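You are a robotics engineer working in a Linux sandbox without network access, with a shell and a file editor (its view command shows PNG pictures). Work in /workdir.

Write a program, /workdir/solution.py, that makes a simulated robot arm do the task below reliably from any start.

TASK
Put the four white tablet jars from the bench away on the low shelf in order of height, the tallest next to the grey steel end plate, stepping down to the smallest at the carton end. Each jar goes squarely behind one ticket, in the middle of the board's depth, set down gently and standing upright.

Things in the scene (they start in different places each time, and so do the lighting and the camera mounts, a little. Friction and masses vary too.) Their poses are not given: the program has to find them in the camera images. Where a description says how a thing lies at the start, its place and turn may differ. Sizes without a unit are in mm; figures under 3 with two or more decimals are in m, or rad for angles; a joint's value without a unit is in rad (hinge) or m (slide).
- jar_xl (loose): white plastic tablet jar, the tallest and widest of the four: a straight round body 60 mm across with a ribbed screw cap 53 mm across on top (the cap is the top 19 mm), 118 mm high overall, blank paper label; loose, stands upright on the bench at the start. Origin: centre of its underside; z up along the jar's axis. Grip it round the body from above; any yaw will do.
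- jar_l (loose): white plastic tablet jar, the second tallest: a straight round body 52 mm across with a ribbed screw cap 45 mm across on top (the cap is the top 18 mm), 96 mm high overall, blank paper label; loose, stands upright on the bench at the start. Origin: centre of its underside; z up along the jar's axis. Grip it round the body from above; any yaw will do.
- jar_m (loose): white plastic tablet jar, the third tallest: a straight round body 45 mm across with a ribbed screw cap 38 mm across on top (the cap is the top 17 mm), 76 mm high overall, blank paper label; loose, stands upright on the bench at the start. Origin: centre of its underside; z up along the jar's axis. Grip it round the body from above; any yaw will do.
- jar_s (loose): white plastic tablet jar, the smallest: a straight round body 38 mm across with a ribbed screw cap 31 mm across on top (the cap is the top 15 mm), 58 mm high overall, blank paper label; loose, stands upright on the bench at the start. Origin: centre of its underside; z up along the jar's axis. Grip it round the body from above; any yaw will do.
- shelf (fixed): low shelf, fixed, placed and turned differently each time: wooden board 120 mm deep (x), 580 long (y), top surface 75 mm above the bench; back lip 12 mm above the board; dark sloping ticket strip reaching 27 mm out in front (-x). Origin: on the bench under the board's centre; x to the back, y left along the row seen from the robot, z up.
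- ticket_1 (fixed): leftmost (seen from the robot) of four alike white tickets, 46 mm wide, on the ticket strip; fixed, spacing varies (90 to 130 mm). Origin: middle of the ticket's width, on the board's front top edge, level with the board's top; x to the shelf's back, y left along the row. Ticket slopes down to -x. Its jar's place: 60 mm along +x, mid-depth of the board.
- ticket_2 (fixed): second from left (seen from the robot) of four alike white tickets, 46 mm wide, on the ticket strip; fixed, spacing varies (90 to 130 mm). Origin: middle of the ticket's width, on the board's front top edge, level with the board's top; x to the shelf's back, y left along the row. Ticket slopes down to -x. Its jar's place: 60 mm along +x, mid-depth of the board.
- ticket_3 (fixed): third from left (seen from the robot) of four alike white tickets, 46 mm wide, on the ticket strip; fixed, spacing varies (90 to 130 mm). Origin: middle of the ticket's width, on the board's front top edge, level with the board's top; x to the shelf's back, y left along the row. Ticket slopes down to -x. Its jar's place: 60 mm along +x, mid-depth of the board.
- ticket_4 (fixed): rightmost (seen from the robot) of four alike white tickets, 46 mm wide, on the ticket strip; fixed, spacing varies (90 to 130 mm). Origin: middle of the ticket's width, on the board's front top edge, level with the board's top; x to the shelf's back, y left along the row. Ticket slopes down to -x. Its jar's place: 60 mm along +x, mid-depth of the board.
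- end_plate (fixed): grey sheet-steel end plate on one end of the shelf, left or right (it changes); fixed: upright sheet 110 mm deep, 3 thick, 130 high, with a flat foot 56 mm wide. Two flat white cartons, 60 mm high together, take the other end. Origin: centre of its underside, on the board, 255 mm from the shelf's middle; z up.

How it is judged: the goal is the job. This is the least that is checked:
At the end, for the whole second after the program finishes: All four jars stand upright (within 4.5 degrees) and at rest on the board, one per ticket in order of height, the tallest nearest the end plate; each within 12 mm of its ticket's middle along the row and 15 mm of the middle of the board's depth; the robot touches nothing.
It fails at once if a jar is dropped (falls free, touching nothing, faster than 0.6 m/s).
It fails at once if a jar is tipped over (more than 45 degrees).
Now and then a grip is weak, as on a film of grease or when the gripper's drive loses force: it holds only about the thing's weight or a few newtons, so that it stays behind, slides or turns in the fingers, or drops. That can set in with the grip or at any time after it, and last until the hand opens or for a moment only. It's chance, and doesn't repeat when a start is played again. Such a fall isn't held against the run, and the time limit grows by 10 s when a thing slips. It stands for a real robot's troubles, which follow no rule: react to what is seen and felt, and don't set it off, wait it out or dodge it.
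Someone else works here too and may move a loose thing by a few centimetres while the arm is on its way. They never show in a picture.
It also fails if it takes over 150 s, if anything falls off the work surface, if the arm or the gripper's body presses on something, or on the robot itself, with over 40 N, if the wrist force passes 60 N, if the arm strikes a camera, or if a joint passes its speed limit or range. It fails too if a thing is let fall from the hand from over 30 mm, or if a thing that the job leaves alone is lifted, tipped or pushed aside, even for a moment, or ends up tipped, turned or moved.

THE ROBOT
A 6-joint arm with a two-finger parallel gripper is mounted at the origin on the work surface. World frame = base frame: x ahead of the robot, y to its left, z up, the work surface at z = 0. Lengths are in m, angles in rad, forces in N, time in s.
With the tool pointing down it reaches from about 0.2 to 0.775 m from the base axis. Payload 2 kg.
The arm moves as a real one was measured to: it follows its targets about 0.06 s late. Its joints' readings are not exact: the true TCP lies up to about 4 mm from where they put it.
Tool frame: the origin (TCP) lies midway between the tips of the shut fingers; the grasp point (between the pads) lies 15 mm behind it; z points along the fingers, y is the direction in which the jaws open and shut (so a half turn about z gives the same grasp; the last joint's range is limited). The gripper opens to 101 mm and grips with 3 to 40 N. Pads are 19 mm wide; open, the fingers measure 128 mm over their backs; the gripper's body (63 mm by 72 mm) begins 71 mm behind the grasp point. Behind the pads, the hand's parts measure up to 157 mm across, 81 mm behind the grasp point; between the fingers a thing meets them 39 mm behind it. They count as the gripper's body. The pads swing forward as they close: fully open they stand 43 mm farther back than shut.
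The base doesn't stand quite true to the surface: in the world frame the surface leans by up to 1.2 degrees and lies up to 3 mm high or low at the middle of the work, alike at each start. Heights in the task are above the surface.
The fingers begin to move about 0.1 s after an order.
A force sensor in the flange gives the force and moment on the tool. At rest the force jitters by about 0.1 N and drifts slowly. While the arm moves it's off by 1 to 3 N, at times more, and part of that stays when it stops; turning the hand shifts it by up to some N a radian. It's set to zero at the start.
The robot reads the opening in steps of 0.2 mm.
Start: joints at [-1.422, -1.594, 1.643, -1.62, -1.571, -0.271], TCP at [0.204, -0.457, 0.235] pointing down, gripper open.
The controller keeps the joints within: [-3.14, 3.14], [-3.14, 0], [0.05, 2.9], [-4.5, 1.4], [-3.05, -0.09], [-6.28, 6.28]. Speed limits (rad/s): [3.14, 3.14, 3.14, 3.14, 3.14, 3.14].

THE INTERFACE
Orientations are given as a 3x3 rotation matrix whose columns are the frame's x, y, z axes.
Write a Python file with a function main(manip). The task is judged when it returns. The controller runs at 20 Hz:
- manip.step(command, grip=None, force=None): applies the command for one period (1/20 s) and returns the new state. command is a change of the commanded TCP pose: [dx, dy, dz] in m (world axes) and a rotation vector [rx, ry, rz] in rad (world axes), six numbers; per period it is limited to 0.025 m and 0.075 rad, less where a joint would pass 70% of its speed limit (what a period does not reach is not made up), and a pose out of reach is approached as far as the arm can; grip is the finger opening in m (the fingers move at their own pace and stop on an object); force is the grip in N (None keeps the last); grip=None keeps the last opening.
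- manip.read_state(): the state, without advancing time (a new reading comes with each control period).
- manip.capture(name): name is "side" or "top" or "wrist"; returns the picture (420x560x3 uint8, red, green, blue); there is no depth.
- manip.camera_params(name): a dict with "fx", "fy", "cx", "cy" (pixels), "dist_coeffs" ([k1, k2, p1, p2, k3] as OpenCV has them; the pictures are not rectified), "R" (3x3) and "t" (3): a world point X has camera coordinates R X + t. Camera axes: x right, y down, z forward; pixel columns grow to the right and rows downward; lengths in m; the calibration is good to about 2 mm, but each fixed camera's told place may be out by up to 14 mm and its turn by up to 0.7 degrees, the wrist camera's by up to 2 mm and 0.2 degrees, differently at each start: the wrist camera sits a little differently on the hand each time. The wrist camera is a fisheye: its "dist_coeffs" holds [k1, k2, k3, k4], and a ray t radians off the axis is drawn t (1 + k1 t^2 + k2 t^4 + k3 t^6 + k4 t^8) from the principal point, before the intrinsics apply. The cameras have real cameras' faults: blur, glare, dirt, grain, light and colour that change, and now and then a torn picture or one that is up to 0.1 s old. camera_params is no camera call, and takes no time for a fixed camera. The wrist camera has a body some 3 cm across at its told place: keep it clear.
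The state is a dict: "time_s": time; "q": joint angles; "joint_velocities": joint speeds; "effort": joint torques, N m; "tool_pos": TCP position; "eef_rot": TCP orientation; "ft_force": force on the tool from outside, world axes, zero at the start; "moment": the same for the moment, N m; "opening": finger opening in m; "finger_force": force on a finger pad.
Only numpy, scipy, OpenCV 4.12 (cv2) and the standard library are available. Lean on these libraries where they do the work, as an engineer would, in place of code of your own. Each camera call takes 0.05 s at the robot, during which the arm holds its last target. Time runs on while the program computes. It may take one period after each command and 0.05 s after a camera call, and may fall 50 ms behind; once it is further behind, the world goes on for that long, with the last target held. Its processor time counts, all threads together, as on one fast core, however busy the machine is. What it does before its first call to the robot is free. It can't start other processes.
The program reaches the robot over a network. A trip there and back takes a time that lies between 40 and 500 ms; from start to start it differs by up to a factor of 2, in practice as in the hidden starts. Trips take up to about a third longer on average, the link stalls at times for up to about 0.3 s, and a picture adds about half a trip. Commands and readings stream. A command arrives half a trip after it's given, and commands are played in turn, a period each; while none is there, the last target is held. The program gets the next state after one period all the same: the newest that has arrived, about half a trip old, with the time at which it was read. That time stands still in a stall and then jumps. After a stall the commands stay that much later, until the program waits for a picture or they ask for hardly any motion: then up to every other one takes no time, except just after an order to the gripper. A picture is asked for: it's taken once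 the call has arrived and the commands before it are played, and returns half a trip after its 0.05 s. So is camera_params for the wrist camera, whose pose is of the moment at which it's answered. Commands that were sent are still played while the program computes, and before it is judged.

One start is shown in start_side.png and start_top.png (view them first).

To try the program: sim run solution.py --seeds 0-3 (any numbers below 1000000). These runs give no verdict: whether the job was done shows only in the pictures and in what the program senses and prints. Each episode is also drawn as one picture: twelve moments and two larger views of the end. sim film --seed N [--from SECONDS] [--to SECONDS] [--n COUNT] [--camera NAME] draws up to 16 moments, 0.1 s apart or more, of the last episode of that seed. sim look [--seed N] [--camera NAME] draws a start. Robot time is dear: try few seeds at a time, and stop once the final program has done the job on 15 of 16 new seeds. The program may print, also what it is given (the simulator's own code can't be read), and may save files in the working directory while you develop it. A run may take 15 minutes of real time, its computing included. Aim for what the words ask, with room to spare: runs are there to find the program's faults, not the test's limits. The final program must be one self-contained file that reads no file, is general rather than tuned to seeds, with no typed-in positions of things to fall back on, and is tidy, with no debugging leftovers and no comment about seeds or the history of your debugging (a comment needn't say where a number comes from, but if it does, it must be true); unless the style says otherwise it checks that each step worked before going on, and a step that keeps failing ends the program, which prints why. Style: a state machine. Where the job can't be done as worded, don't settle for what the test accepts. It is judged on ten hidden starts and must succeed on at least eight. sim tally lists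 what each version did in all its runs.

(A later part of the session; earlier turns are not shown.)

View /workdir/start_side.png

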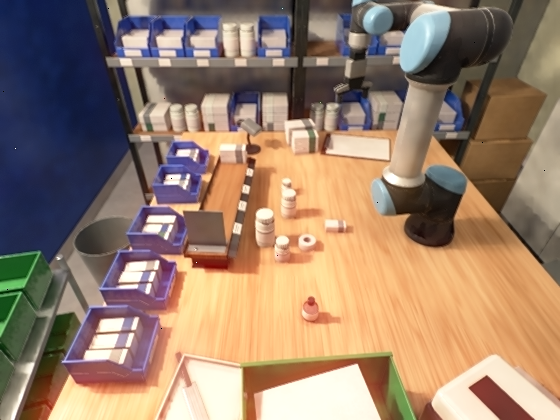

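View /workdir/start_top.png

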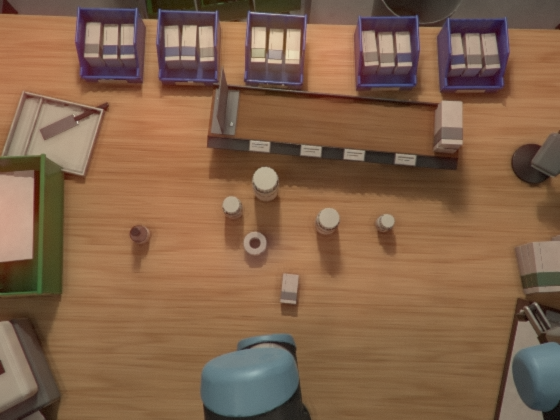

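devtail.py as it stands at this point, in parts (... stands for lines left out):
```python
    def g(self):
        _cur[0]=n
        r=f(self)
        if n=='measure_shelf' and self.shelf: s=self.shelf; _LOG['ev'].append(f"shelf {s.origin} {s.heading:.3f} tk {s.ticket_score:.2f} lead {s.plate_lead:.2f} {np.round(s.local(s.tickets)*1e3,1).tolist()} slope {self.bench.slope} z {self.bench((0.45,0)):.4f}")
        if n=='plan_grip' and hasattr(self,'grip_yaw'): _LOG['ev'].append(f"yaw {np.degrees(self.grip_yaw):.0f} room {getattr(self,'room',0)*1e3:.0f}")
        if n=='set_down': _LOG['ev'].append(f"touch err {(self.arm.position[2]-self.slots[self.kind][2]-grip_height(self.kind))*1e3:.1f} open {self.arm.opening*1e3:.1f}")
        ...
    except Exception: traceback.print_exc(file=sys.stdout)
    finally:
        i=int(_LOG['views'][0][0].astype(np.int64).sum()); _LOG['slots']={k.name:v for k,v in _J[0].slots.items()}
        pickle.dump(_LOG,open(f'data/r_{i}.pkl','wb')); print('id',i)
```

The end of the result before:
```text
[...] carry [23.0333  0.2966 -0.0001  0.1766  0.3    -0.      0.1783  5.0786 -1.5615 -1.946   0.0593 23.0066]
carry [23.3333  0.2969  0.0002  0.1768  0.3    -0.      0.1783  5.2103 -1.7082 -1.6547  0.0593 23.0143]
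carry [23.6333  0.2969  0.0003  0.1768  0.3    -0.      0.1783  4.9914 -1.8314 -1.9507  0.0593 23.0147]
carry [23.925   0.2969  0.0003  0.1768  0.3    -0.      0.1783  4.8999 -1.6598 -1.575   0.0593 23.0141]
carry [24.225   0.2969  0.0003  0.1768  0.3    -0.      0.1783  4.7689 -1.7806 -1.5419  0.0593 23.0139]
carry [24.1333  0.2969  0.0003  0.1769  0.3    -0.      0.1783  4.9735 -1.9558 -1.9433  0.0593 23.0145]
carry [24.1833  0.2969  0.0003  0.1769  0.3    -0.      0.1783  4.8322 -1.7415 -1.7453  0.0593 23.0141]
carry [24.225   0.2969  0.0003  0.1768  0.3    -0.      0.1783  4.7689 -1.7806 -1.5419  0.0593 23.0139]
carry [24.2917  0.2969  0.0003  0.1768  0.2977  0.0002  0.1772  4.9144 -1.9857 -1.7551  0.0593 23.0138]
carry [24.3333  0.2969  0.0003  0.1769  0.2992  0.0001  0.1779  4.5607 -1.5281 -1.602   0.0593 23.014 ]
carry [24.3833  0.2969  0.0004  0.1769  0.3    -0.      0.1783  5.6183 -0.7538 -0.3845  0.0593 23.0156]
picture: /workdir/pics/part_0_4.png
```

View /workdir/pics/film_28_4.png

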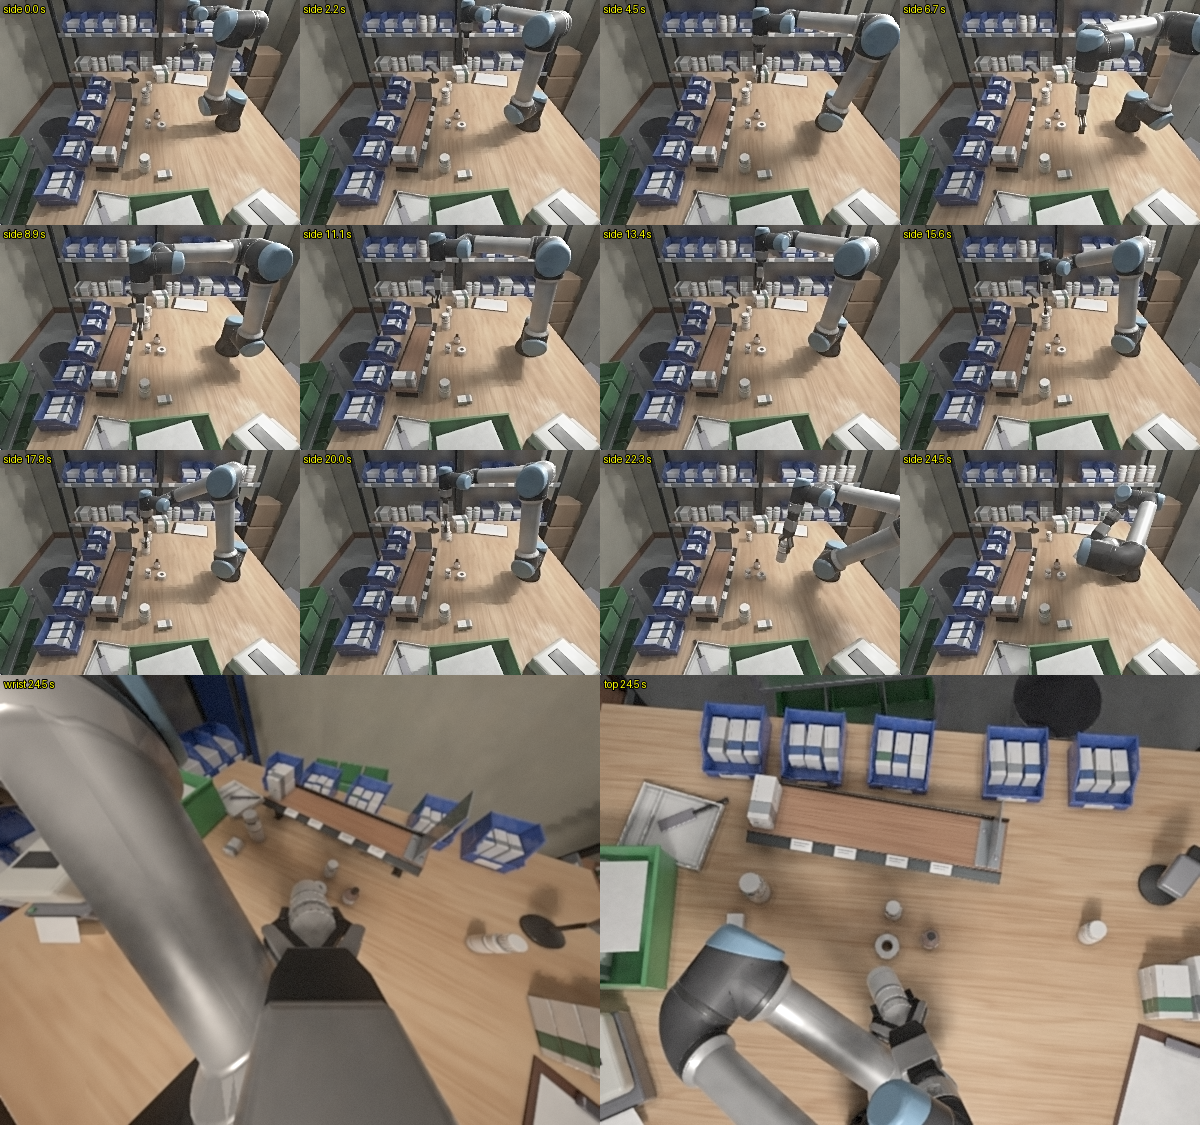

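```bash
cd /workdir; cat solution.py > tip.py; cat >> tip.py <<'E'

def _lift(self):
    global GRIP_FORCE
    arm=self.arm; k=self.kind
    GRIP_FORCE=4.0
    arm.set_jaws(k.body+0.01); arm.set_jaws(k.cap-0.008); z0=arm.position[2]
    for i in range(24):
        arm.step((0,0,-0.0005)); arm.step((0,0,-0.0005)); f=arm.force(); f=arm.force()
        print(k.name,'down %.1f fz %.1f open %.1f ff %.1f'%((z0-arm.state['tool_pos'][2])*1e3,f[2],arm.opening*1e3,arm.state['finger_force']))
        if f[2]>9 or arm.opening>k.body+0.0012: break
    GRIP_FORCE=25.0
    arm.set_jaws(k.body+0.02); arm.move(at_height(arm.position,z0+0.004)); arm.set_jaws(k.cap-0.008)
    arm.move(at_height(arm.position,0.18))
    spot=np.array([0.36,-0.2]); arm.move(at_height(spot,arm.position[2]),pointing_down(1.2))
    R=Rotation.from_rotvec(arm.rotation[:,1]*np.radians(50)).as_matrix()@arm.rotation
    arm.move(arm.position,R); arm.move(at_height(arm.position,0.075))
    arm.lower(0.0,0.008,3,arm.force()); arm.set_jaws(0.1); arm.wait(10)
    arm.move(arm.position-R[:,2]*0.06); arm.rise(0.25)
    for d in ((0.05,0),(0.1,0.12),(0.1,-0.12)): self.view_from(spot+d,0)
    raise GiveUp('test')
Job.lift=_lift
E
./go.sh 4 tip.py; cp data/run4.pkl data/runtip.pkl; python3 sheet.py 4 8 12
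```

View /workdir/m.png

```text
seed 4: ran (43.64 s, 1.07 s of it while the program computed)
  peaks : {'wrist_N': 20.79, 'joint_speed': 0.43}
      11.6 s  the end plate is on the right
    jar_xl down -0.0 fz 14.0 open 60.6 ff 1.0
    Giving up: test
seed 4 drawn, picture: /workdir/pics/film_29_4.png
1 run
```

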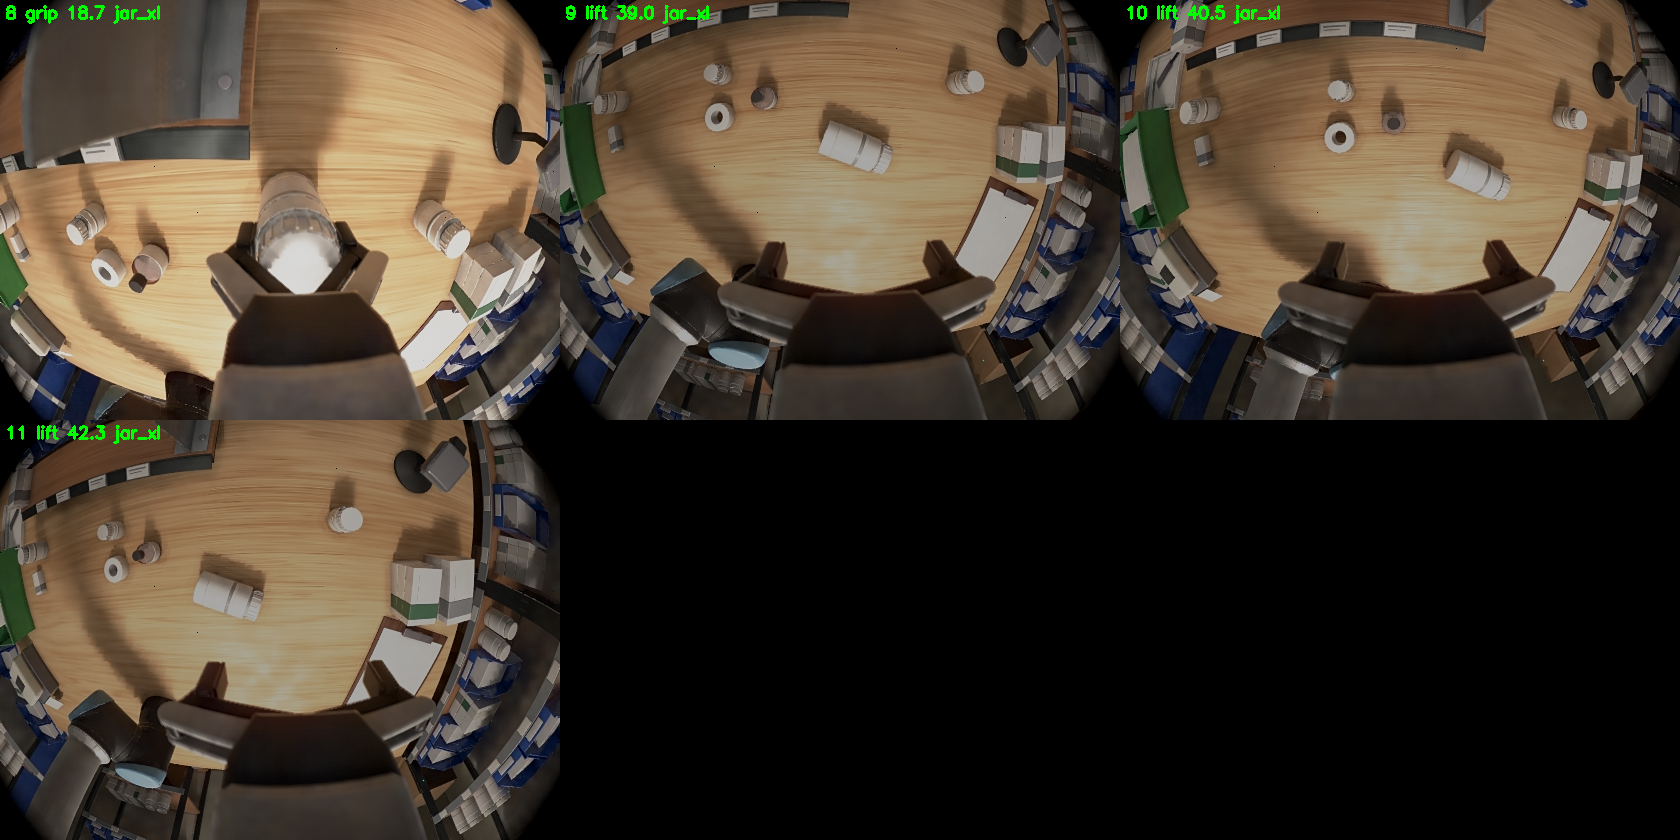

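```bash
cd /workdir; python3 - <<'E'
s=open('solution.py').read()
def cut(s,a,b,new):
    i=s.index(a); j=s.index(b,i) if b else len(s); return s[:i]+new+s[j:]
s=cut(s,'# The hand\n','class Setback','''UP = np.array([0.0, 0.0, 1.0])
Pose = namedtuple("Pose", "foot axis")      # of a jar: the centre of its underside, and the way to its cap

# The hand
Hand = namedtuple("Hand", "tcp yaw lean")   # lean: turn about the jaws' axis that lifts the camera's side
PERIOD = 0.05
FULL_OPENING, PAD_CENTRE, FINGER_LINK = 0.101, 0.015, 0.055
WRIST_LENGTH = 0.33         # roughly, from the TCP to the wrist's middle
GRIP_DEPTH = 0.046          # of a jar's top behind the TCP; the finger links begin at 0.054
JAW_PLAY = 0.011            # gap between each pad and the jar on the way in and out
GRIP_FORCE, FULL_FORCE = 25.0, 40.0

# The job
SURVEY_PLACES = ((0.28, -0.38), (0.41, -0.20), (0.44, 0.0), (0.41, 0.20), (0.28, 0.38))
TRAVEL_HEIGHT = 0.25        # the empty hand clears the end plate and the shelved jars
GOOD_MATCH = 0.5            # least score of an outline
PLACE_TOLERANCE = 0.007
MAX_TRIES = 5
TIME_LIMIT, TIME_PER_SLIP, TIME_PER_JAR = 150.0, 10.0, 16.0


''')
s=s.replace("CLUTTER_HEIGHT = 0.085      # assumed for whatever else stands among the jars\n\n","CLUTTER_HEIGHT = 0.080      # assumed for whatever else stands among the jars\n")
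s=cut(s,'def pointing_down','def azimuth','''def direction(heading):
    return np.array([np.cos(heading), np.sin(heading), 0.0])


''')
s=cut(s,'''        points = np.array(points)
        self.origin''','    def __call__','''        points = np.array(points)
        if len(points) > 5:
            others = [np.delete(points, i, 0) for i in range(len(points))]
            misses = [abs(self.fit(rest)(point) - point[2]) for point, rest in zip(points, others)]
            if max(misses) > 0.005:
                points = others[np.argmax(misses)]
        self.fit(points)

    def fit(self, points):
        self.origin = points.mean(0)
        spread = points - self.origin
        self.slope = np.linalg.solve(spread[:, :2].T @ spread[:, :2] + 0.05 ** 2 * np.eye(2),
                                     spread[:, :2].T @ spread[:, 2])
        return self

''')
s=s.replace('"""A nearly level plane fitted through points; call it for its height at a place."""','"""A nearly level plane fitted through points, of which one may be stray; call it for its height at a place."""')
s=cut(s,'def cap_scores','# ------------------------------------------------------------------------------------------- shelf','''def cap_scores(views, kind, grid, floor, rises):
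    """How well the views agree on a cap of this kind, per error in the floor's height and per cell."""
    z = floor + kind.height
    places = grid.places()
    layers = []
    for view in views:
        response, seen = disc_response(view, grid, z, kind.cap / 2 - 0.0005)
        steepness = 1 / (1 + (distance(places, view.centre) / (view.centre[2] - z)) ** 2)
        layers.append(np.dstack([response, seen]) * steepness.astype(np.float32)[..., None])
    sums = np.array([sum(grid.relevel(layer, view, z, z + rise) for view, layer in zip(views, layers))
                     for rise in rises])
    return sums[..., 0] / np.maximum(sums[..., 1], 1.3)


def triangulate_jar(views, kind, near):
    """The foot, with its height, of the jar that stands on the bench close to `near`, and the match's score."""
    grid = Grid(near, (0.03 + kind.body,) * 2, 0.001)
    rises = np.arange(-0.016, 0.017, 0.001)
    scores = cap_scores(views, kind, grid, 0, rises) * (distance(grid.places(), near) <= 0.015)
    level, *cell = peak(scores)
    return np.r_[grid.place(cell), rises[level]], float(scores.max())


def find_jars(views):
    """Foot and score of each jar on the bench; the clearest match claims its place first."""
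    grid = Grid((0.39, 0), (0.54, 1.16), 0.002)
    places = grid.places()
    scores = {k: cap_scores(views, k, grid, 0, np.arange(-0.015, 0.016, 0.003)).max(0) for k in KINDS}
    found = {}
    while scores:
        kind = max(scores, key=lambda k: scores[k].max())
        near = grid.place(peak(scores.pop(kind)))
        found[kind] = triangulate_jar(views, kind, near)
        for others in scores.values():
            others[distance(places, near) < 0.04] = 0
    return found


def stands(pose):
    return pose.axis[2] > 0.9


def middle(kind, pose):
    return pose.foot + pose.axis * kind.height / 2


def outline_scores(view, kind, feet, axis):
    """How well the picture's edges follow the outline of a jar with this axis and each of the feet (1 at best)."""
    frame = Rotation.align_vectors([axis], [UP])[0].as_matrix()
    x, y, z = ((view.centre - feet) @ frame).T[..., None]
    span = np.hypot(x, y)
    graze = np.arccos(np.minimum(kind.body / 2 / (span + 1e-9), 1))
    shoulder = kind.height - kind.cap_height

    def rim(count, in_full_view):
        return np.linspace(-1, 1, count + 2)[1:-1] * np.where(in_full_view, np.pi, 0.9 * graze)

    upright = axis[2] > 0.9
    sides = np.repeat([-1, 1], 6) * graze
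    parts = [(rim(36 if upright else 10, z > kind.height), kind.cap / 2, kind.height, False),
             (sides, kind.body / 2, np.tile(np.linspace(0.1, 0.85, 6), 2) * shoulder, True),
             (rim(8, z < 0), kind.body / 2, 0.001, False)]
    if not upright:
        parts.append((sides, kind.cap / 2, shoulder + np.tile(np.linspace(0.3, 0.9, 6), 2) * kind.cap_height, True))
    angle, radius, height, straight = np.concatenate([np.broadcast_arrays(*part) for part in parts], -1)
    c, s = np.cos(angle + np.arctan2(y, x)), np.sin(angle + np.arctan2(y, x))
    points = np.stack([radius * c, radius * s, height], -1)
    tangents = np.where(straight[..., None], UP, np.stack([-s, c, np.zeros_like(c)], -1))
    match, _ = view.edge_match(feet[:, None] + points @ frame.T, tangents @ frame.T)
    shown = (height >= kind.height) | (span > kind.body)        # seen end on, the cap hides the rest
    return (match * shown).sum(1) / shown.sum(1)


def locate_jar(views, kind, near, reach):
    """The pose of the jar that is within `reach` of the pose `near` and at its height, and the match's score."""
    pose = near
    for radius, step, swing in ((reach, 0.002, 0.1), (0.003, 0.0005, 0.033)):
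        centre = middle(kind, pose)
        places = Grid(centre, (2 * radius,) * 2, step).places().reshape(-1, 2)
        places = places[distance(places, centre) <= radius]
        matches = []
        for axis in [UP] if stands(pose) else [direction(azimuth(pose.axis) + k * swing) for k in (-1, 0, 1)]:
            feet = np.c_[places, np.full(len(places), centre[2])] - axis * kind.height / 2
            scores = np.mean([outline_scores(view, kind, feet, axis) for view in views], 0)
            best = np.argmax(scores - distance(places, centre))     # of two that look alike, the nearer
            matches.append((Pose(feet[best], axis), float(scores[best])))
        pose, score = max(matches, key=lambda match: match[1])
    return pose, score


def slide_in_hand(view, kind, pose, hand):
    """How far the held jar hangs below the pose it should have, and the match's score."""
    slide, aside = (a.ravel() for a in np.meshgrid(np.arange(-0.004, 0.040, 0.001), np.arange(-0.003, 0.0031, 0.001)))
    feet = pose.foot - slide[:, None] * UP + aside[:, None] * direction(hand.yaw + np.pi / 2)
    scores = outline_scores(view, kind, feet, pose.axis)
    return slide[scores.argmax()], scores.max()


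def bareness(views, grid, z):
    """How much paler than the wood around it each cell is, in the view that shows it least so."""
    excess = []
    for view in views:
        colour, seen = view.flatten(grid, z)
        tint = cv2.GaussianBlur(colour[..., 2] - colour[..., 1], (0, 0), 1)
        wood = cv2.resize(ndimage.percentile_filter(tint[::8, ::8], 35, 11), grid.shape[::-1])
        excess.append(np.where(seen, tint - wood, np.inf))
    return np.nan_to_num(np.min(excess, 0), posinf=0)


def find_clutter(views, bench, near, reach):
    """Places around `near` at which no view shows the bench's wood, and how sure each is (0 to 1)."""
    grid = Grid(near, (2 * reach,) * 2, 0.002)
    excess = bareness(views, grid, bench.above(0.015))
    things = ndimage.binary_opening(excess > 0.03, iterations=2)
    return grid.places()[things], np.minimum(excess[things] / 0.1, 1) ** 3


def standing_guesses(views, kind, grid, floor, allowed):
    """The likeliest poses of a jar that stands on the plane `floor` in one of the allowed cells."""
    scores = cap_scores(views, kind, grid, floor(grid.centre), (-0.005, 0, 0.005)).max(0) * allowed
    return [Pose(at_height(place, floor(place)), UP) for place in grid.place(peaks(scores, 2, 15))]


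def lying_guesses(views, kind, grid, floor, allowed):
    """The likeliest poses of a jar that lies there: pale patches of its size, taken either way round."""
    pale = np.tanh(bareness(views, grid, floor(grid.centre) + kind.body / 2) / 0.08)
    n = int(kind.height / grid.step)
    offsets = np.stack(np.mgrid[-n:n + 1, -n:n + 1], -1) * grid.step
    headings = np.radians(np.arange(0, 180, 10))
    scores = []
    for heading in headings:
        beyond = np.max(np.abs(offsets @ axes(heading).T) - (kind.height / 2, kind.body / 2), -1)
        inside, around = beyond < 0, (beyond > 0.002) & (beyond < 0.014)
        scores.append(cv2.filter2D(pale, -1, inside / inside.sum() - around / around.sum()) * allowed)
    guesses = []
    for cell in peaks(np.max(scores, 0), 3, 15):
        place, axis = grid.place(cell), direction(headings[np.argmax(scores, 0)[tuple(cell)]])
        centre = at_height(place, floor(place) + kind.body / 2)
        guesses += [Pose(centre - way * kind.height / 2, way) for way in (axis, -axis)]
    return guesses


'''.replace("bareness","paleness"))
s=s.replace('''# ---------------------------------------------------------------------------------------- pictures''','''def peaks(image, count, spacing):
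    """The highest few cells that are some way apart."""
    image, cells = image.copy(), []
    for _ in range(count):
        cells.append(peak(image))
        cv2.circle(image, cells[-1][::-1].tolist(), spacing, 0, -1)
    return np.array(cells)


# ---------------------------------------------------------------------------------------- pictures''')
s=s.replace("[at_height(self.axes[0], 0), (0, 0, 1)]","[direction(self.heading), UP]")
s=cut(s,'    def covers','# -------------------------------------------------------------------------------------------- hand','''    def drift(self, view, slot):
        """How far from its surveyed place a close view shows the ticket in front of a slot; zero if unclear."""
        depth = np.r_[np.tile(np.linspace(-0.021, -0.006, 6), 2), np.zeros(12)]
        along = np.r_[np.repeat([-1, 1], 6) * TICKET_WIDTH / 2, np.linspace(-0.05, 0.05, 12)] + self.local(slot)[1]
        height = slot[2] + np.where(depth < 0, TICKET_LEVEL - BOARD_TOP, 0)
        tangents = np.repeat([direction(self.heading), direction(self.heading + np.pi / 2)], 12, 0)
        shifts = Grid((0, 0), (0.016, 0.016), 0.0005).places().reshape(-1, 2)
        places = self.world(np.c_[depth, along]) + shifts[:, None]
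        match, _ = view.edge_match(np.dstack([places, np.broadcast_to(height, places.shape[:2])]), tangents)
        scores = match.mean(1)
        return at_height(shifts[scores.argmax()], 0) * (scores.max() > GOOD_MATCH)

    def covers(self, place):
        depth, along = np.moveaxis(self.local(place), -1, 0)
        return (depth > 0) & (depth < BOARD_DEPTH) & (np.abs(along) < BOARD_LENGTH / 2)

    def gap(self, place):
        """Level distance of a place from the shelf, its strip included."""
        beyond = np.abs(self.local(place) - ((BOARD_DEPTH - STRIP_DEPTH) / 2, 0))
        return np.linalg.norm(np.maximum(beyond - ((BOARD_DEPTH + STRIP_DEPTH) / 2, BOARD_LENGTH / 2), 0), axis=-1)

    def solids(self, bench):
        """Points on the parts that the hand must miss."""
        def block(*spans):
            return np.stack(np.meshgrid(*(np.linspace(a, b, int(abs(b - a) / 0.007) + 2) for a, b in spans)),
                            -1).reshape(-1, 3)

        row, across, plate = (-BOARD_LENGTH / 2, BOARD_LENGTH / 2), (0, BOARD_DEPTH), self.plate_side * END_OFFSET
        points = np.vstack([block((-STRIP_DEPTH, BOARD_DEPTH), row, (BOARD_TOP - 0.006, BOARD_TOP)),
                            block((BOARD_DEPTH - 0.004, BOARD_DEPTH), row, (BOARD_TOP, BOARD_TOP + LIP_HEIGHT)),
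                            block(across, (plate - 0.003, plate + 0.003), (BOARD_TOP, BOARD_TOP + PLATE_HEIGHT)),
                            block(across, (-plate - 0.028, -plate + 0.028), (BOARD_TOP, BOARD_TOP + CARTON_HEIGHT))])
        places = self.world(points[:, :2])
        return np.c_[places, bench(places) + points[:, 2]]


''')
s=cut(s,'def pad_retreat',None,'''def orientation(hand):
    """The tool's axes in the world."""
    return Rotation.from_euler("ZXY", (hand.yaw, np.pi, hand.lean)).as_matrix()


def pad_retreat(opening):
    """How far behind their shut place the pads stand: the fingers swing on parallel links."""
    shut = 0.058            # sine of the links' angle, which makes the full retreat 43 mm
    return FINGER_LINK * (np.sqrt(1 - shut ** 2) - np.sqrt(1 - (shut + opening / 2 / FINGER_LINK) ** 2))


def gripping(kind, pose, yaw, lean):
    """The hand with its pads on the jar's body, just under the cap."""
    hand = Hand(None, yaw, lean)
    pad = PAD_CENTRE + pad_retreat(kind.body)
    if stands(pose):
        between_pads = pose.foot + UP * (kind.height - GRIP_DEPTH + pad)
    else:
        between_pads = (pose.foot + pose.axis * (kind.height - kind.cap_height - 0.010)
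                        + UP * max(0.024 - kind.body / 2, 0))
    return hand._replace(tcp=between_pads + pad * orientation(hand)[:, 2])


def hovering(kind, pose, hand):
    """The hand drawn back along its fingers until their opened tips are just above the jar."""
    top = pose.foot[2] + (kind.height if stands(pose) else kind.body / 2)
    rise = top + 0.010 * (1 + abs(np.sin(hand.lean))) - hand.tcp[2]
    stroke = rise / np.cos(hand.lean) - pad_retreat(kind.body + 2 * JAW_PLAY)
    return hand._replace(tcp=hand.tcp - stroke * orientation(hand)[:, 2])


def clearances(hand, kind, points):
    """Distance of each point from the hand, opened for a jar, and from the way it comes in; negative inside."""
    x, y, z = ((points - hand.tcp) @ orientation(hand)).T
    jaw, tips = kind.body / 2 + JAW_PLAY, pad_retreat(kind.body)
    # middle and half width along x, half width along y, start behind the TCP
    boxes = ((0, 0.010, jaw + 0.014, tips),                 # fingers
             (0, 0.016, jaw + 0.030, tips + 0.040),         # links
             (0, 0.036, 0.040, 0.086),                      # body
             (0.060, 0.055, 0.035, 0.150))                  # camera
    gaps = np.array([(np.abs(x - mid) - half_x, np.abs(y) - half_y, z + start) for mid, half_x, half_y, start in boxes])
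    return np.min(np.linalg.norm(np.maximum(gaps, 0), axis=1) + np.minimum(gaps.max(1), 0), 0)


class Surroundings:
    """What the hand must miss near a jar: solids of known shape, and clutter seen only as patches."""

    def __init__(self, kind, solids, clutter, sureness):
        self.kind, self.solids, self.clutter, self.sureness = kind, solids, clutter, sureness

    def room(self, hand):
        return clearances(hand, self.kind, self.solids).min(initial=0.1)

    def risk(self, hand):
        """Near 0 with ample room, above 1 when tight, infinite for a collision or a wrist out of reach."""
        room = self.room(hand)
        wrist = hand.tcp - WRIST_LENGTH * orientation(hand)[:, 2]
        if room < 0.002 or (hand.lean and not 0.24 < np.hypot(*wrist[:2]) < 0.78):
            return np.inf
        gaps = np.min([clearances(hand, self.kind, self.clutter + UP * z)
                       for z in np.linspace(0, CLUTTER_HEIGHT, 5 if hand.lean else 2)], 0)
        return 30 * np.exp(-room / 0.004) + self.sureness @ np.exp(-np.maximum(gaps, 0) / 0.004)

    def safest(self, hands, present):
        """Of the hand poses, the one with least risk and, other things equal, least turn."""
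        costs = [self.risk(h) + 0.05 * abs(h.yaw - present.yaw) + 2 * abs(h.lean) for h in hands]
        if np.isinf(min(costs)):
            raise Setback("there is no room for the hand")
        return hands[np.argmin(costs)]


class Arm:
    """Smooth moves, guarded moves, the gripper and the wrist camera."""

    def __init__(self, manip):
        self.manip = manip
        self.lens = manip.camera_params("wrist")
        self.state = manip.read_state()
        self.hand = Hand(None, 0.0, 0.0)            # the commanded pose
        self.adopt_reading()
        self.camera_turn = self.rotation.T @ self.lens["R"].T
        self.camera_offset = self.rotation.T @ (-self.lens["R"].T @ self.lens["t"] - self.hand.tcp)
        self.jaws, self.squeeze = FULL_OPENING, GRIP_FORCE

    def adopt_reading(self):
        self.rotation = self.state["eef_rot"].copy()
        yaw = np.unwrap([self.hand.yaw, azimuth(self.rotation[:, 1]) + np.pi / 2])[1]
        self.hand = Hand(self.state["tool_pos"].copy(), yaw, np.arcsin(self.rotation[2, 0]))

    def step(self, hand=None):
        """Command a pose for one period, or hold the last; says whether a new reading came."""
        hand = hand or self.hand
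        rotation, before = orientation(hand), self.state["time_s"]
        command = np.r_[hand.tcp - self.hand.tcp, Rotation.from_matrix(rotation @ self.rotation.T).as_rotvec()]
        self.state = self.manip.step(command, self.jaws, self.squeeze)
        self.hand, self.rotation = hand, rotation
        return self.state["time_s"] > before

    def wait(self, readings):
        """Hold still for some new readings, and return them."""
        states = []
        while len(states) < readings:
            if self.step():
                states.append(self.state)
        return states

    def force(self):
        return np.mean([state["ft_force"] for state in self.wait(3)], 0)

    def settle(self):
        """Wait for the arm to come to rest; if that is short of the target, say so and carry on from there."""
        still = 0
        for _ in range(60):
            self.wait(1)
            still = still + 1 if np.abs(self.state["joint_velocities"]).max() < 0.02 else 0
            turn = Rotation.from_matrix(self.state["eef_rot"] @ self.rotation.T).magnitude()
            if still and np.linalg.norm(self.state["tool_pos"] - self.hand.tcp) < 0.0008 and turn < 0.004:
                return True
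            if still > 15:
                break
        self.adopt_reading()
        return False

    def glide(self, goal, speed=0.35, until=None):
        """Send a straight move with a soft start and stop; False if `until` ended it early."""
        start = self.hand
        length = np.linalg.norm(goal.tcp - start.tcp)
        turn = np.hypot(goal.yaw - start.yaw, 1.5 * (goal.lean - start.lean))
        duration = max(np.pi / 2 * max(length / speed, turn / 1.25), np.sqrt(4 * length), 2 * PERIOD)
        for part in (1 - np.cos(np.linspace(0, np.pi, int(np.ceil(duration / PERIOD)) + 1)[1:])) / 2:
            self.step(Hand(*(a + part * (b - a) for a, b in zip(start, goal))))
            if until and until():
                return False
        return True

    def move(self, goal, speed=0.35, until=None):
        """Go to a pose and come to rest there; False if `until` ended the move early."""
        for _ in range(3):
            whole = self.glide(goal, speed, until)
            if self.settle() or not whole:
                return whole
        raise Setback("the arm cannot reach %s" % np.round(goal.tcp, 3))

    def raised(self, z):
        return self.hand._replace(tcp=at_height(self.hand.tcp, max(z, self.hand.tcp[2])))

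    def feel(self, tcp, speed, limit, rest_force):
        """Go down to a point at an even pace, pausing while readings are missing; True if stopped by a push back."""
        fresh = True
        while True:
            left = np.linalg.norm(tcp - self.hand.tcp)
            if left < 1e-6:
                self.settle()
            else:
                part = min(speed * PERIOD / left, 1) * fresh
                fresh = self.step(self.hand._replace(tcp=self.hand.tcp + part * (tcp - self.hand.tcp)))
            if self.state["ft_force"][2] - rest_force[2] > limit and self.force()[2] - rest_force[2] > limit:
                return True
            if left < 1e-6:
                return False

    def set_jaws(self, opening):
        """Order an opening and wait until the fingers have reached it or are stopped by something."""
        self.jaws = opening
        for _ in range(25):
            first, last = self.wait(2)
            stopped = abs(last["opening"] - first["opening"]) < 0.0003 and last["finger_force"] > 0.3
            if abs(last["opening"] - opening) < 0.001 or (stopped and opening < last["opening"]):
                return
        raise Setback("the fingers do not move")

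    def look(self):
        """A picture from where the arm rests."""
        self.wait(2)
        picture = self.manip.capture("wrist")
        self.state = self.manip.read_state()
        position, rotation = self.state["tool_pos"], self.state["eef_rot"]
        return View(picture, self.lens, rotation @ self.camera_turn, position + rotation @ self.camera_offset)

    def look_down_on(self, place, yaw):
        """A picture from travel height, with the camera above the place or as near as the arm can bring it."""
        hand = Hand(None, yaw, 0.0)
        tcp = place[:2] - (orientation(hand) @ self.camera_offset)[:2]
        tcp *= np.clip(np.hypot(*tcp), 0.27, 0.70) / np.hypot(*tcp)
        self.glide(self.raised(TRAVEL_HEIGHT))
        self.move(hand._replace(tcp=at_height(tcp, TRAVEL_HEIGHT)), 0.4)
        return self.look()


# --------------------------------------------------------------------------------------------- job

class Job:
    """The state machine.  Each state is a method that returns the next state, or raises a Setback.

    survey > measure_shelf > choose > plan_grip > aim > descend > grip > lift > carry > set_down > release
    > choose ... > inspect.  A setback leads to recover, a missing jar to search, a failing grip to put_back,
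    and a jar picked up lying goes through stand_up in place of carry.
    """

    def __init__(self, manip):
        self.arm = Arm(manip)
        self.views = []                     # the survey's pictures
        self.bench = self.shelf = None
        self.slots = {}                     # where each jar's foot belongs
        self.jars = {}                      # each jar's pose when last seen
        self.kind = None                    # the jar in work,
        self.around = self.pick = None      # its surroundings and the hand that takes it,
        self.goal = None                    # and the pose it is to be let go in
        self.holding = self.slipped = False
        self.deadline = TIME_LIMIT
        self.tries = Counter()

    def run(self):
        state = self.survey
        while state:
            try:
                state = state()
            except Setback as setback:
                self.count(state.__name__, setback)
                state = self.recover

    def say(self, text):
        print("%6.1f s  %s%s" % (self.arm.state["time_s"], self.kind.name + ": " if self.kind else "", text))

    def count(self, step, reason):
        """Note that a step failed, and give up if it keeps failing."""
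        self.say("%s: %s" % (step, reason))
        self.tries[step, self.kind] += 1
        if self.tries[step, self.kind] >= MAX_TRIES:
            raise GiveUp("%s failed %d times; last: %s" % (step, MAX_TRIES, reason))

    def time_left(self):
        return self.deadline - self.arm.state["time_s"]

    def grounded(self, pose):
        """The pose moved up or down onto the board or, beside the shelf, the bench."""
        place = middle(self.kind, pose)
        floor = self.bench(place) + BOARD_TOP * self.shelf.covers(place)
        return pose._replace(foot=at_height(pose.foot, floor + (0 if stands(pose) else self.kind.body / 2)))

    def in_place(self, kind):
        return stands(self.jars[kind]) and distance(self.jars[kind].foot, self.slots[kind]) < PLACE_TOLERANCE

    def surroundings(self, place, reach, view=None):
        """The shelf and the other jars around a place and, given a fresh view of it, the clutter."""
        solids = [self.shelf.solids(self.bench)]
        for kind, pose in self.jars.items():
            if kind != self.kind:
                frame = Rotation.align_vectors([pose.axis], [UP])[0]
                rim = np.array([direction(a) for a in np.linspace(0, 2 * np.pi, 30)]) * kind.body / 2
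                solids += [pose.foot + frame.apply(rim + UP * z) for z in np.linspace(0, kind.height, 8)]
        solids = np.vstack(solids)
        clutter, sureness = np.zeros((0, 2)), np.zeros(0)
        if view:
            clutter, sureness = find_clutter(self.views + [view], self.bench, place, reach)
            foreign = (distance(clutter, place) > self.kind.body / 2 + 0.008) & (self.shelf.gap(clutter) > 0.005)
            clutter, sureness = clutter[foreign], sureness[foreign]
        return Surroundings(self.kind, solids[distance(solids, place) < reach],
                            np.c_[clutter, self.bench(clutter)], sureness)

    def holding_at(self, foot, yaw, lean):
        """The hand that brings the held jar's foot to a point."""
        hand = Hand(None, yaw, lean)
        in_hand = (self.jars[self.kind].foot - self.pick.tcp) @ orientation(self.pick) * (1, 0, 1)
        return hand._replace(tcp=foot - orientation(hand) @ in_hand)

    def grip_is_weak(self):
        """Whether the pads press too little or have left the jar's body.  Raises a Setback if the jar is gone."""
        arm, kind = self.arm, self.kind
        if arm.state["opening"] < kind.cap - 0.004:
            self.holding = False
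            self.deadline += TIME_PER_SLIP
            self.jars[kind] = self.grounded(Pose(arm.state["tool_pos"], UP))
            raise Setback("the jar has slipped out")
        weak = arm.state["finger_force"] < GRIP_FORCE / 2 or arm.state["opening"] < kind.body - 0.003
        self.slipped |= weak
        return weak

    def watch_grip(self):
        """While carrying: notice a weak grip or a lost jar, but do not stop, as the board is the next safe place."""
        self.grip_is_weak()

    def carry_height(self):
        """Height of the TCP at which the jar clears the board and all on the bench, even if it slides."""
        kind, pose = self.kind, self.jars[self.kind]
        tops = [other.height for other in KINDS if other != kind and not self.shelf.covers(self.jars[other].foot)]
        hang = self.pick.tcp[2] - pose.foot[2] if stands(pose) else kind.height - kind.cap_height
        return self.bench(self.pick.tcp) + max(tops + [CLUTTER_HEIGHT]) + 0.04 + hang

    # The states

    def survey(self):
        """Find the jars and the bench's plane."""
        arm = self.arm
        shift = 0.02 * self.tries["survey", None]
        self.views = []
        for x, y in SURVEY_PLACES[::-1 if arm.hand.tcp[1] > 0 else 1]:
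            arm.move(Hand(np.array([x - shift, y, TRAVEL_HEIGHT]), 0.0, 0.0), 0.4)
            self.views.append(arm.look())
        found = find_jars(self.views)
        for kind, (_, score) in found.items():
            if score < 0.3:
                raise Setback("%s is not to be seen" % kind.name)
        self.jars = {kind: Pose(foot, UP) for kind, (foot, _) in found.items()}
        self.bench = Plane([pose.foot for pose in self.jars.values()])
        return self.measure_shelf

    def measure_shelf(self):
        """Look at the shelf from above, and settle which jar goes where."""
        centre, heading = find_strip(self.views, self.bench)
        spread = 0.10 + 0.03 * self.tries["measure_shelf", None]
        for along in (spread, -spread):
            self.views.append(self.arm.look_down_on(centre + (0.04, along) @ axes(heading), heading))
        shelf = Shelf(self.views, self.bench)
        if shelf.doubt():
            raise Setback(shelf.doubt())
        self.shelf = shelf
        self.bench = Plane([pose.foot for pose in self.jars.values()] + list(shelf.tickets - UP * TICKET_LEVEL))
        self.slots = {kind: at_height(place, self.bench(place) + BOARD_TOP) for kind, place in shelf.slots().items()}
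        self.say("the end plate is on the %s" % ("left" if shelf.plate_side > 0 else "right"))
        return self.choose

    def choose(self):
        """Take the tallest jar that is not in its place: that keeps tall neighbours out of the hand's way."""
        self.kind = next((kind for kind in KINDS if not self.in_place(kind)), None)
        if self.time_left() < (TIME_PER_JAR if self.kind else TIME_PER_JAR / 2):
            raise GiveUp("no time is left for %s" % (self.kind.name if self.kind else "the last look at the row"))
        return self.plan_grip if self.kind else self.inspect

    def plan_grip(self):
        """Look straight down at the jar, and pick the pose of the hand that leaves most room."""
        arm, kind = self.arm, self.kind
        place = middle(kind, self.jars[kind])
        view = arm.look_down_on(place, np.clip(arm.hand.yaw, azimuth(place) - 1, azimuth(place) + 1))
        pose, score = locate_jar([view], kind, self.jars[kind], 0.06 if stands(self.jars[kind]) else 0.02)
        if score < GOOD_MATCH:
            self.count("plan_grip", "the jar is not where it was")
            return self.search
        self.jars[kind] = pose = self.grounded(pose)
        if self.in_place(kind):
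            return self.choose
        self.around = self.surroundings(middle(kind, pose), 0.17 if stands(pose) else 0.26, view)
        if stands(pose):
            yaws = azimuth(place) + np.radians(np.arange(-90, 91, 5))
            hands = [gripping(kind, pose, yaw, 0.0) for yaw in yaws]
            if min(map(self.around.risk, hands)) > 1:
                hands += [gripping(kind, pose, yaw, lean) for yaw in yaws for lean in (-0.35, 0.35)]
        else:
            # The wrist leans towards the cap, so that it leans as much the other way once the jar is upright.
            hands = [gripping(kind, pose, np.unwrap([azimuth(place), azimuth(-side * pose.axis)])[1], side * np.pi / 4)
                     for side in (-1, 1)]
        self.pick = self.around.safest(hands, arm.hand)
        return self.aim

    def aim(self):
        """Hover over the jar until a picture confirms that it is in front of the fingers."""
        arm, kind = self.arm, self.kind
        planned = self.jars[kind]
        arm.jaws, arm.squeeze = kind.body + 2 * JAW_PLAY, GRIP_FORCE if stands(planned) else FULL_FORCE
        hover = hovering(kind, planned, self.pick)
        arm.glide(hover._replace(tcp=at_height(hover.tcp, TRAVEL_HEIGHT)))
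        for _ in range(3):
            expected = self.jars[kind]
            arm.move(hovering(kind, expected, self.pick))
            pose, score = locate_jar([arm.look()], kind, expected, 0.05 if stands(planned) else 0.015)
            if score < GOOD_MATCH - 0.1:
                raise Setback("the jar is not in front of the fingers")
            self.jars[kind] = pose
            if distance(pose.foot, planned.foot) > 0.010:
                raise Setback("the jar has been moved")
            self.pick = gripping(kind, pose, self.pick.yaw, self.pick.lean)
            if distance(pose.foot, expected.foot) < 0.005:
                return self.descend
        raise Setback("the pictures disagree on where the jar is")

    def descend(self):
        """Bring the open fingers down around the jar, and see that it is still there."""
        arm, kind = self.arm, self.kind
        rest = arm.force()
        arm.glide(hovering(kind, self.jars[kind], self.pick))
        if arm.feel(self.pick.tcp, 0.04 if self.around.room(self.pick) > 0.008 else 0.012, 5.0, rest):
            raise Setback("the fingers met something")
        pose, _ = locate_jar([arm.look()], kind, self.jars[kind], 0.02)
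        if distance(pose.foot, self.jars[kind].foot) > 0.007:
            raise Setback("the jar is not between the fingers")
        return self.grip

    def grip(self):
        """Close the fingers; their opening must be the jar's width, and their force the one ordered."""
        arm, kind = self.arm, self.kind
        arm.set_jaws(kind.cap - 0.008)
        state = arm.wait(2)[-1]
        if abs(state["opening"] - kind.body) > 0.003:
            raise Setback("the fingers closed to %.1f mm" % (1000 * state["opening"]))
        if state["finger_force"] < GRIP_FORCE / 2:
            self.count("grip", "the grip is weak")
            arm.set_jaws(kind.body + JAW_PLAY)
            return self.grip
        self.holding, self.slipped = True, False
        return self.lift

    def lift(self):
        """Lift the jar, first out from under the ticket strip if it is that close; stop if the grip fails."""
        arm, kind, pose = self.arm, self.kind, self.jars[self.kind]
        ends = np.array([pose.foot, pose.foot + pose.axis * kind.height])
        short = kind.body / 2 + 0.008 - self.shelf.gap(ends).min()
        if short > 0 and pose.foot[2] < self.bench(pose.foot) + BOARD_TOP / 2:
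            arm.glide(arm.hand._replace(tcp=arm.hand.tcp + 0.004 * UP - short * direction(self.shelf.heading)), 0.04)
        while not arm.glide(arm.raised(self.carry_height()), 0.2, self.grip_is_weak):
            arm.settle()
            if self.grip_is_weak():
                self.count("lift", "the grip is failing")
                return self.put_back
        return self.carry if stands(pose) else self.stand_up

    def carry(self):
        """Bring the jar in over the shelf's front, with the jaws across the board and clear of the neighbours."""
        arm, shelf, slot = self.arm, self.shelf, self.slots[self.kind]
        hands = [self.holding_at(slot, shelf.heading + side * np.pi / 2, self.pick.lean) for side in (-1, 1)]
        hand = self.surroundings(slot, 0.2).safest(hands, arm.hand)
        above = at_height(hand.tcp, arm.hand.tcp[2] + self.bench(slot) - self.bench(arm.hand.tcp))
        front = -0.12 * direction(shelf.heading)
        if shelf.covers(arm.hand.tcp):
            arm.glide(arm.hand._replace(tcp=arm.hand.tcp + front), 0.2, self.watch_grip)
        arm.glide(hand._replace(tcp=above + front), 0.3, self.watch_grip)
        arm.move(hand._replace(tcp=above), 0.2, self.watch_grip)
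        self.goal = Pose(slot, UP)
        return self.set_down

    def stand_up(self):
        """Turn a jar that was lying upright, over the place where it lay."""
        arm, shelf = self.arm, self.shelf
        place = middle(self.kind, self.jars[self.kind])
        if shelf.covers(place):
            place = at_height(shelf.world((BOARD_DEPTH / 2, shelf.local(place)[1])), 0)
        self.goal = self.grounded(Pose(place, UP))
        yaws = azimuth(place) + np.radians(np.arange(-180, 181, 15))
        hand = self.around.safest([self.holding_at(self.goal.foot, yaw, -self.pick.lean) for yaw in yaws], arm.hand)
        above = hand._replace(tcp=at_height(hand.tcp, arm.hand.tcp[2]))
        arm.glide(arm.hand._replace(lean=0.0), until=self.watch_grip)
        arm.glide(above._replace(lean=0.0), until=self.watch_grip)
        arm.move(above, until=self.watch_grip)
        return self.set_down

    def put_back(self):
        """Return the jar to where it was picked up, clear of the ticket strip."""
        arm, pose = self.arm, self.jars[self.kind]
        if distance(arm.hand.tcp, self.pick.tcp) > 0.03:
            arm.move(self.pick._replace(tcp=at_height(self.pick.tcp, self.carry_height())), 0.2, self.watch_grip)
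        shift = at_height(arm.hand.tcp - self.pick.tcp, 0)
        self.goal = pose._replace(foot=pose.foot + shift)
        return self.set_down

    def set_down(self):
        """See how the jar hangs, line it up with its ticket, and lower it until the floor is felt to carry it."""
        arm, kind = self.arm, self.kind
        view = arm.look()
        self.watch_grip()
        down = self.holding_at(self.goal.foot, arm.hand.yaw, arm.hand.lean).tcp
        slide, score = slide_in_hand(view, kind, self.goal._replace(foot=self.goal.foot + arm.hand.tcp - down), arm.hand)
        if score < GOOD_MATCH - 0.1 or (self.slipped and slide < 0.010):
            slide = 0.010 if score >= GOOD_MATCH - 0.1 else 0.035
        self.drift = self.shelf.drift(view, self.goal.foot) * (self.goal.foot is self.slots[kind])
        down = down + self.drift
        arm.glide(arm.hand._replace(tcp=at_height(down, arm.hand.tcp[2])))
        rest = arm.force()
        near = at_height(down, min(down[2] + max(slide, 0) + 0.007, arm.hand.tcp[2]))
        if not (arm.feel(near, 0.035, 3.0, rest) or arm.feel(down - 0.007 * UP, 0.007, 2.0, rest)):
            self.say("down at full depth without feeling the floor")
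        self.holding = False
        self.jars[kind] = self.goal
        return self.release

    def release(self):
        """Let go, back off, and see where the jar is."""
        arm, kind = self.arm, self.kind
        arm.set_jaws(kind.body + 2 * JAW_PLAY)
        arm.move(hovering(kind, self.goal, arm.hand), 0.1)
        pose, score = locate_jar([arm.look()], kind, self.goal, 0.035 if stands(self.goal) else 0.015)
        if score < GOOD_MATCH - 0.1:
            self.count("release", "the jar is not to be seen where it was let go")
            return self.plan_grip
        self.jars[kind] = pose._replace(foot=pose.foot - self.drift)
        if self.in_place(kind):
            self.say("set down %.1f mm from its place" % (1000 * distance(self.jars[kind].foot, self.slots[kind])))
        else:
            self.count("release", "the jar is down, but not yet in its place")
        return self.choose

    def inspect(self):
        """See that all four jars still stand in their places."""
        for pair in (KINDS[2:], KINDS[:2]):
            between = np.mean([self.slots[kind] for kind in pair], 0)
            view = self.arm.look_down_on(between - 0.06 * direction(self.shelf.heading), self.shelf.heading)
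            for self.kind in pair:
                pose, score = locate_jar([view], self.kind, Pose(self.slots[self.kind], UP), 0.045)
                if score > GOOD_MATCH:
                    self.jars[self.kind] = pose
                if score <= GOOD_MATCH or not self.in_place(self.kind):
                    self.count("inspect", "the jar is not seen in its place")
                    return self.plan_grip if self.time_left() > TIME_PER_JAR else self.choose
        return None

    def search(self):
        """Look for a lost jar, standing or lying, on the bench or the board: close by first, then all over."""
        arm, kind = self.arm, self.kind
        last = middle(kind, self.jars[kind])
        if self.tries["search", kind] == 0:
            places, grid = last[:2] + [(0.04, -0.1), (-0.04, 0), (0.04, 0.1)], Grid(last, (0.5, 0.6), 0.002)
        else:
            places, grid = np.add(SURVEY_PLACES, (0.15, 0)), Grid((0.46, 0), (0.7, 1.2), 0.002)
        arm.jaws = FULL_OPENING
        views = [arm.look_down_on(place, 0.0) for place in places]
        cells = grid.places()
        free = np.all([distance(cells, middle(other, pose)) > 0.035
                       for other, pose in self.jars.items() if other != kind], 0)
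        matches = []
        for level, allowed in ((0, self.shelf.gap(cells) > 0), (BOARD_TOP, self.shelf.covers(cells))):
            for guesses in (standing_guesses, lying_guesses) if allowed.any() else ():
                for guess in guesses(views, kind, grid, self.bench.above(level), allowed & free):
                    nearest = sorted(views, key=lambda view: distance(view.centre, guess.foot))[:2]
                    pose, score = locate_jar(nearest, kind, guess, 0.010)
                    if not stands(pose):        # what lay there from the start is not the jar
                        score -= max(np.mean([outline_scores(v, kind, pose.foot[None], pose.axis)
                                              for v in self.views]) - 0.1, 0)
                    matches.append((pose, score))
        pose, score = max(matches, key=lambda match: match[1])
        if score < GOOD_MATCH:
            raise Setback("the jar is not to be found")
        self.say("found %s at %s" % ("standing" if stands(pose) else "lying", np.round(pose.foot, 3)))
        self.jars[kind] = pose
        return self.plan_grip

    def recover(self):
        """After a setback: put down what is held, or open the hand, back off and start the step's jar afresh."""
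        arm = self.arm
        arm.settle()
        if not self.shelf:
            return self.measure_shelf if self.bench else self.survey
        if self.holding:
            return self.put_back
        if self.kind and arm.hand.tcp[2] < TRAVEL_HEIGHT - 0.01:
            arm.set_jaws(self.kind.body + 2 * JAW_PLAY)
            arm.glide(arm.hand._replace(tcp=arm.hand.tcp - 0.04 * orientation(arm.hand)[:, 2]), 0.1)
        return self.choose


def main(manip):
    try:
        Job(manip).run()
        print("All four jars stand in their places.")
    except GiveUp as reason:
        print("Giving up:", reason)
''')
open('solution.py','w').write(s)
E
cat > devtail.py <<'E'

# ---- dev wrapper
import pickle, sys, traceback
_LOG=dict(views=[],trace=[],ev=[]); _cur=['']; _J=[None]
def _ev(t): _LOG['ev'].append(f"{_J[0].arm.state['time_s']:.1f} {_cur[0]} {t}")
_main=main
_vi=View.__init__
def _v(self,picture,lens,rotation,centre):
    _vi(self,picture,lens,rotation,centre); _LOG['views'].append((picture,lens,rotation,centre,_cur[0],dict(_J[0].arm.state),_J[0].kind and _J[0].kind.name))
View.__init__=_v
_st=Arm.step
def _s(self,*a,**k):
    r=_st(self,*a,**k); s=self.state
    _LOG['trace'].append((_cur[0],s['time_s'],*s['tool_pos'],*self.hand.tcp,*s['ft_force'],s['opening'],s['finger_force'],*s['q'])); return r
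Arm.step=_s
_lj=locate_jar
def locate_jar(views,kind,near,*a,**k):
    r=_lj(views,kind,near,*a,**k); _ev(f"{kind.name} {np.round(r[0].foot*1e3,1)} {'' if stands(r[0]) else 'LY%.0f'%np.degrees(azimuth(r[0].axis))} d={np.round((r[0].foot-near.foot)[:2]*1e3,1)} sc={r[1]:.2f}"); return r
_ph=slide_in_hand
def slide_in_hand(*a,**k):
    r=_ph(*a,**k); _ev(f"slide {r[0]*1e3:.0f} sc={r[1]:.2f}"); return r
_dr=Shelf.drift
def _d(self,*a):
    r=_dr(self,*a); _ev(f"drift {np.round(r[:2]*1e3,1)}"); return r
Shelf.drift=_d
_fj=find_jars
def find_jars(v):
    r=_fj(v); _ev(' '.join(f"{k.name} {np.round(f*1e3)} {s:.2f}" for k,(f,s) in r.items())); return r
_ji=Job.__init__
def _j(self,m): _J[0]=self; _ji(self,m)
Job.__init__=_j
def _wrap(n):
    f=getattr(Job,n)
    def g(self):
        _cur[0]=n
        r=f(self)
        if n=='measure_shelf' and self.shelf: s=self.shelf; _ev(f"shelf {s.origin} {s.heading:.3f} tk {s.ticket_score:.2f} lead {s.plate_lead:.2f} {np.round(s.local(s.tickets)*1e3,1).tolist()} slope {self.bench.slope} z {self.bench((0.45,0)):.4f}")
        if n=='plan_grip' and r==self.aim: _ev(f"yaw {np.degrees(self.pick.yaw):.0f} lean {self.pick.lean:.2f} room {self.around.room(self.pick)*1e3:.0f} risk {self.around.risk(self.pick):.2f}")
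        if n=='set_down': _ev(f"touch {(self.arm.hand.tcp[2]-_td[0])*1e3:.1f} open {self.arm.state['opening']*1e3:.1f}")
        return r
    g.__name__=n; setattr(Job,n,g)
_td=[0]; _ha=Job.holding_at
def _h(self,*a):
    r=_ha(self,*a); _td[0]=r.tcp[2]; return r
Job.holding_at=_h
for _n in 'survey measure_shelf choose plan_grip aim descend grip lift carry stand_up put_back set_down release inspect search recover'.split(): _wrap(_n)
def main(m):
    try: _main(m)
    except Exception: traceback.print_exc(file=sys.stdout)
    finally:
        i=int(_LOG['views'][0][0].astype(np.int64).sum()); _LOG['slots']={k.name:v for k,v in _J[0].slots.items()}
        pickle.dump(_LOG,open(f'data/r_{i}.pkl','wb')); print('id',i)
E
cat > t11.py <<'E'
from solution import *
import pickle,time
np.set_printoptions(precision=3,suppress=True)
print(orientation(Hand(None,0.3,0.2)))
L=pickle.load(open('data/runtip.pkl','rb'))['views']; V=[View(*v[:4]) for v in L]
J=find_jars(V[:4]); print(J); b=Plane([j[0] for j in J.values()]); k=KINDS[0]
g=Grid((0.36,-0.2),(0.5,0.6),0.002); al=np.ones(g.shape,bool); vs=V[-3:]
for f in (standing_guesses,lying_guesses):
    t=time.process_time()
    for q in f(vs,k,g,b,al):
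        p,s=locate_jar(vs[:2],k,q,0.01); print(q.foot,q.axis,p.foot,p.axis,s)
    print(time.process_time()-t)
E
python3 t11.py
```

```text
[[ 0.936  0.296  0.19 ]
 [ 0.29  -0.955  0.059]
 [ 0.199  0.    -0.98 ]]
{Kind(name='jar_m', body=0.045, cap=0.038, cap_height=0.017, height=0.076): (array([ 0.485, -0.436, -0.012]), 0.8267040848731995), Kind(name='jar_s', body=0.038, cap=0.031, cap_height=0.015, height=0.058): (array([ 0.498,  0.014, -0.004]), 0.8103033304214478), Kind(name='jar_l', body=0.052, cap=0.045, cap_height=0.018, height=0.096): (array([0.519, 0.329, 0.002]), 0.7903944849967957), Kind(name='jar_xl', body=0.06, cap=0.053, cap_height=0.019, height=0.118): (array([ 0.513, -0.252, -0.009]), 0.7933615446090698)}
[ 0.279 -0.475 -0.013] [0. 0. 1.] [ 0.276 -0.476 -0.013] [0. 0. 1.] 0.12062887421676091
[ 0.365 -0.205 -0.008] [0. 0. 1.] [ 0.366 -0.205 -0.008] [0. 0. 1.] 0.3680397593785846
0.0837779460000001
[ 0.323 -0.288  0.022] [0.342 0.94  0.   ] [ 0.323 -0.289  0.022] [0.342 0.94  0.   ] 0.7111186527070545
[ 0.363 -0.178  0.022] [-0.342 -0.94  -0.   ] [ 0.367 -0.177  0.022] [-0.373 -0.928  0.   ] 0.8793630599975586
[ 0.611 -0.21   0.023] [0. 1. 0.] [ 0.62  -0.219  0.023] [0. 1. 0.] 0.2777399676186698
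[ 0.611 -0.092  0.023] [-0. -1. -0.] [ 0.618 -0.103  0.023] [-0.033 -0.999  0.   ] 0.27853119940984816
[ 0.335 -0.26   0.022] [0.342 0.94  0.   ] [ 0.332 -0.266  0.022] [0.373 0.928 0.   ] 0.3500544343675886
[ 0.375 -0.15   0.022] [-0.342 -0.94  -0.   ] [ 0.378 -0.158  0.022] [-0.404 -0.915  0.   ] 0.5896540823436919
0.17884094799999994
```

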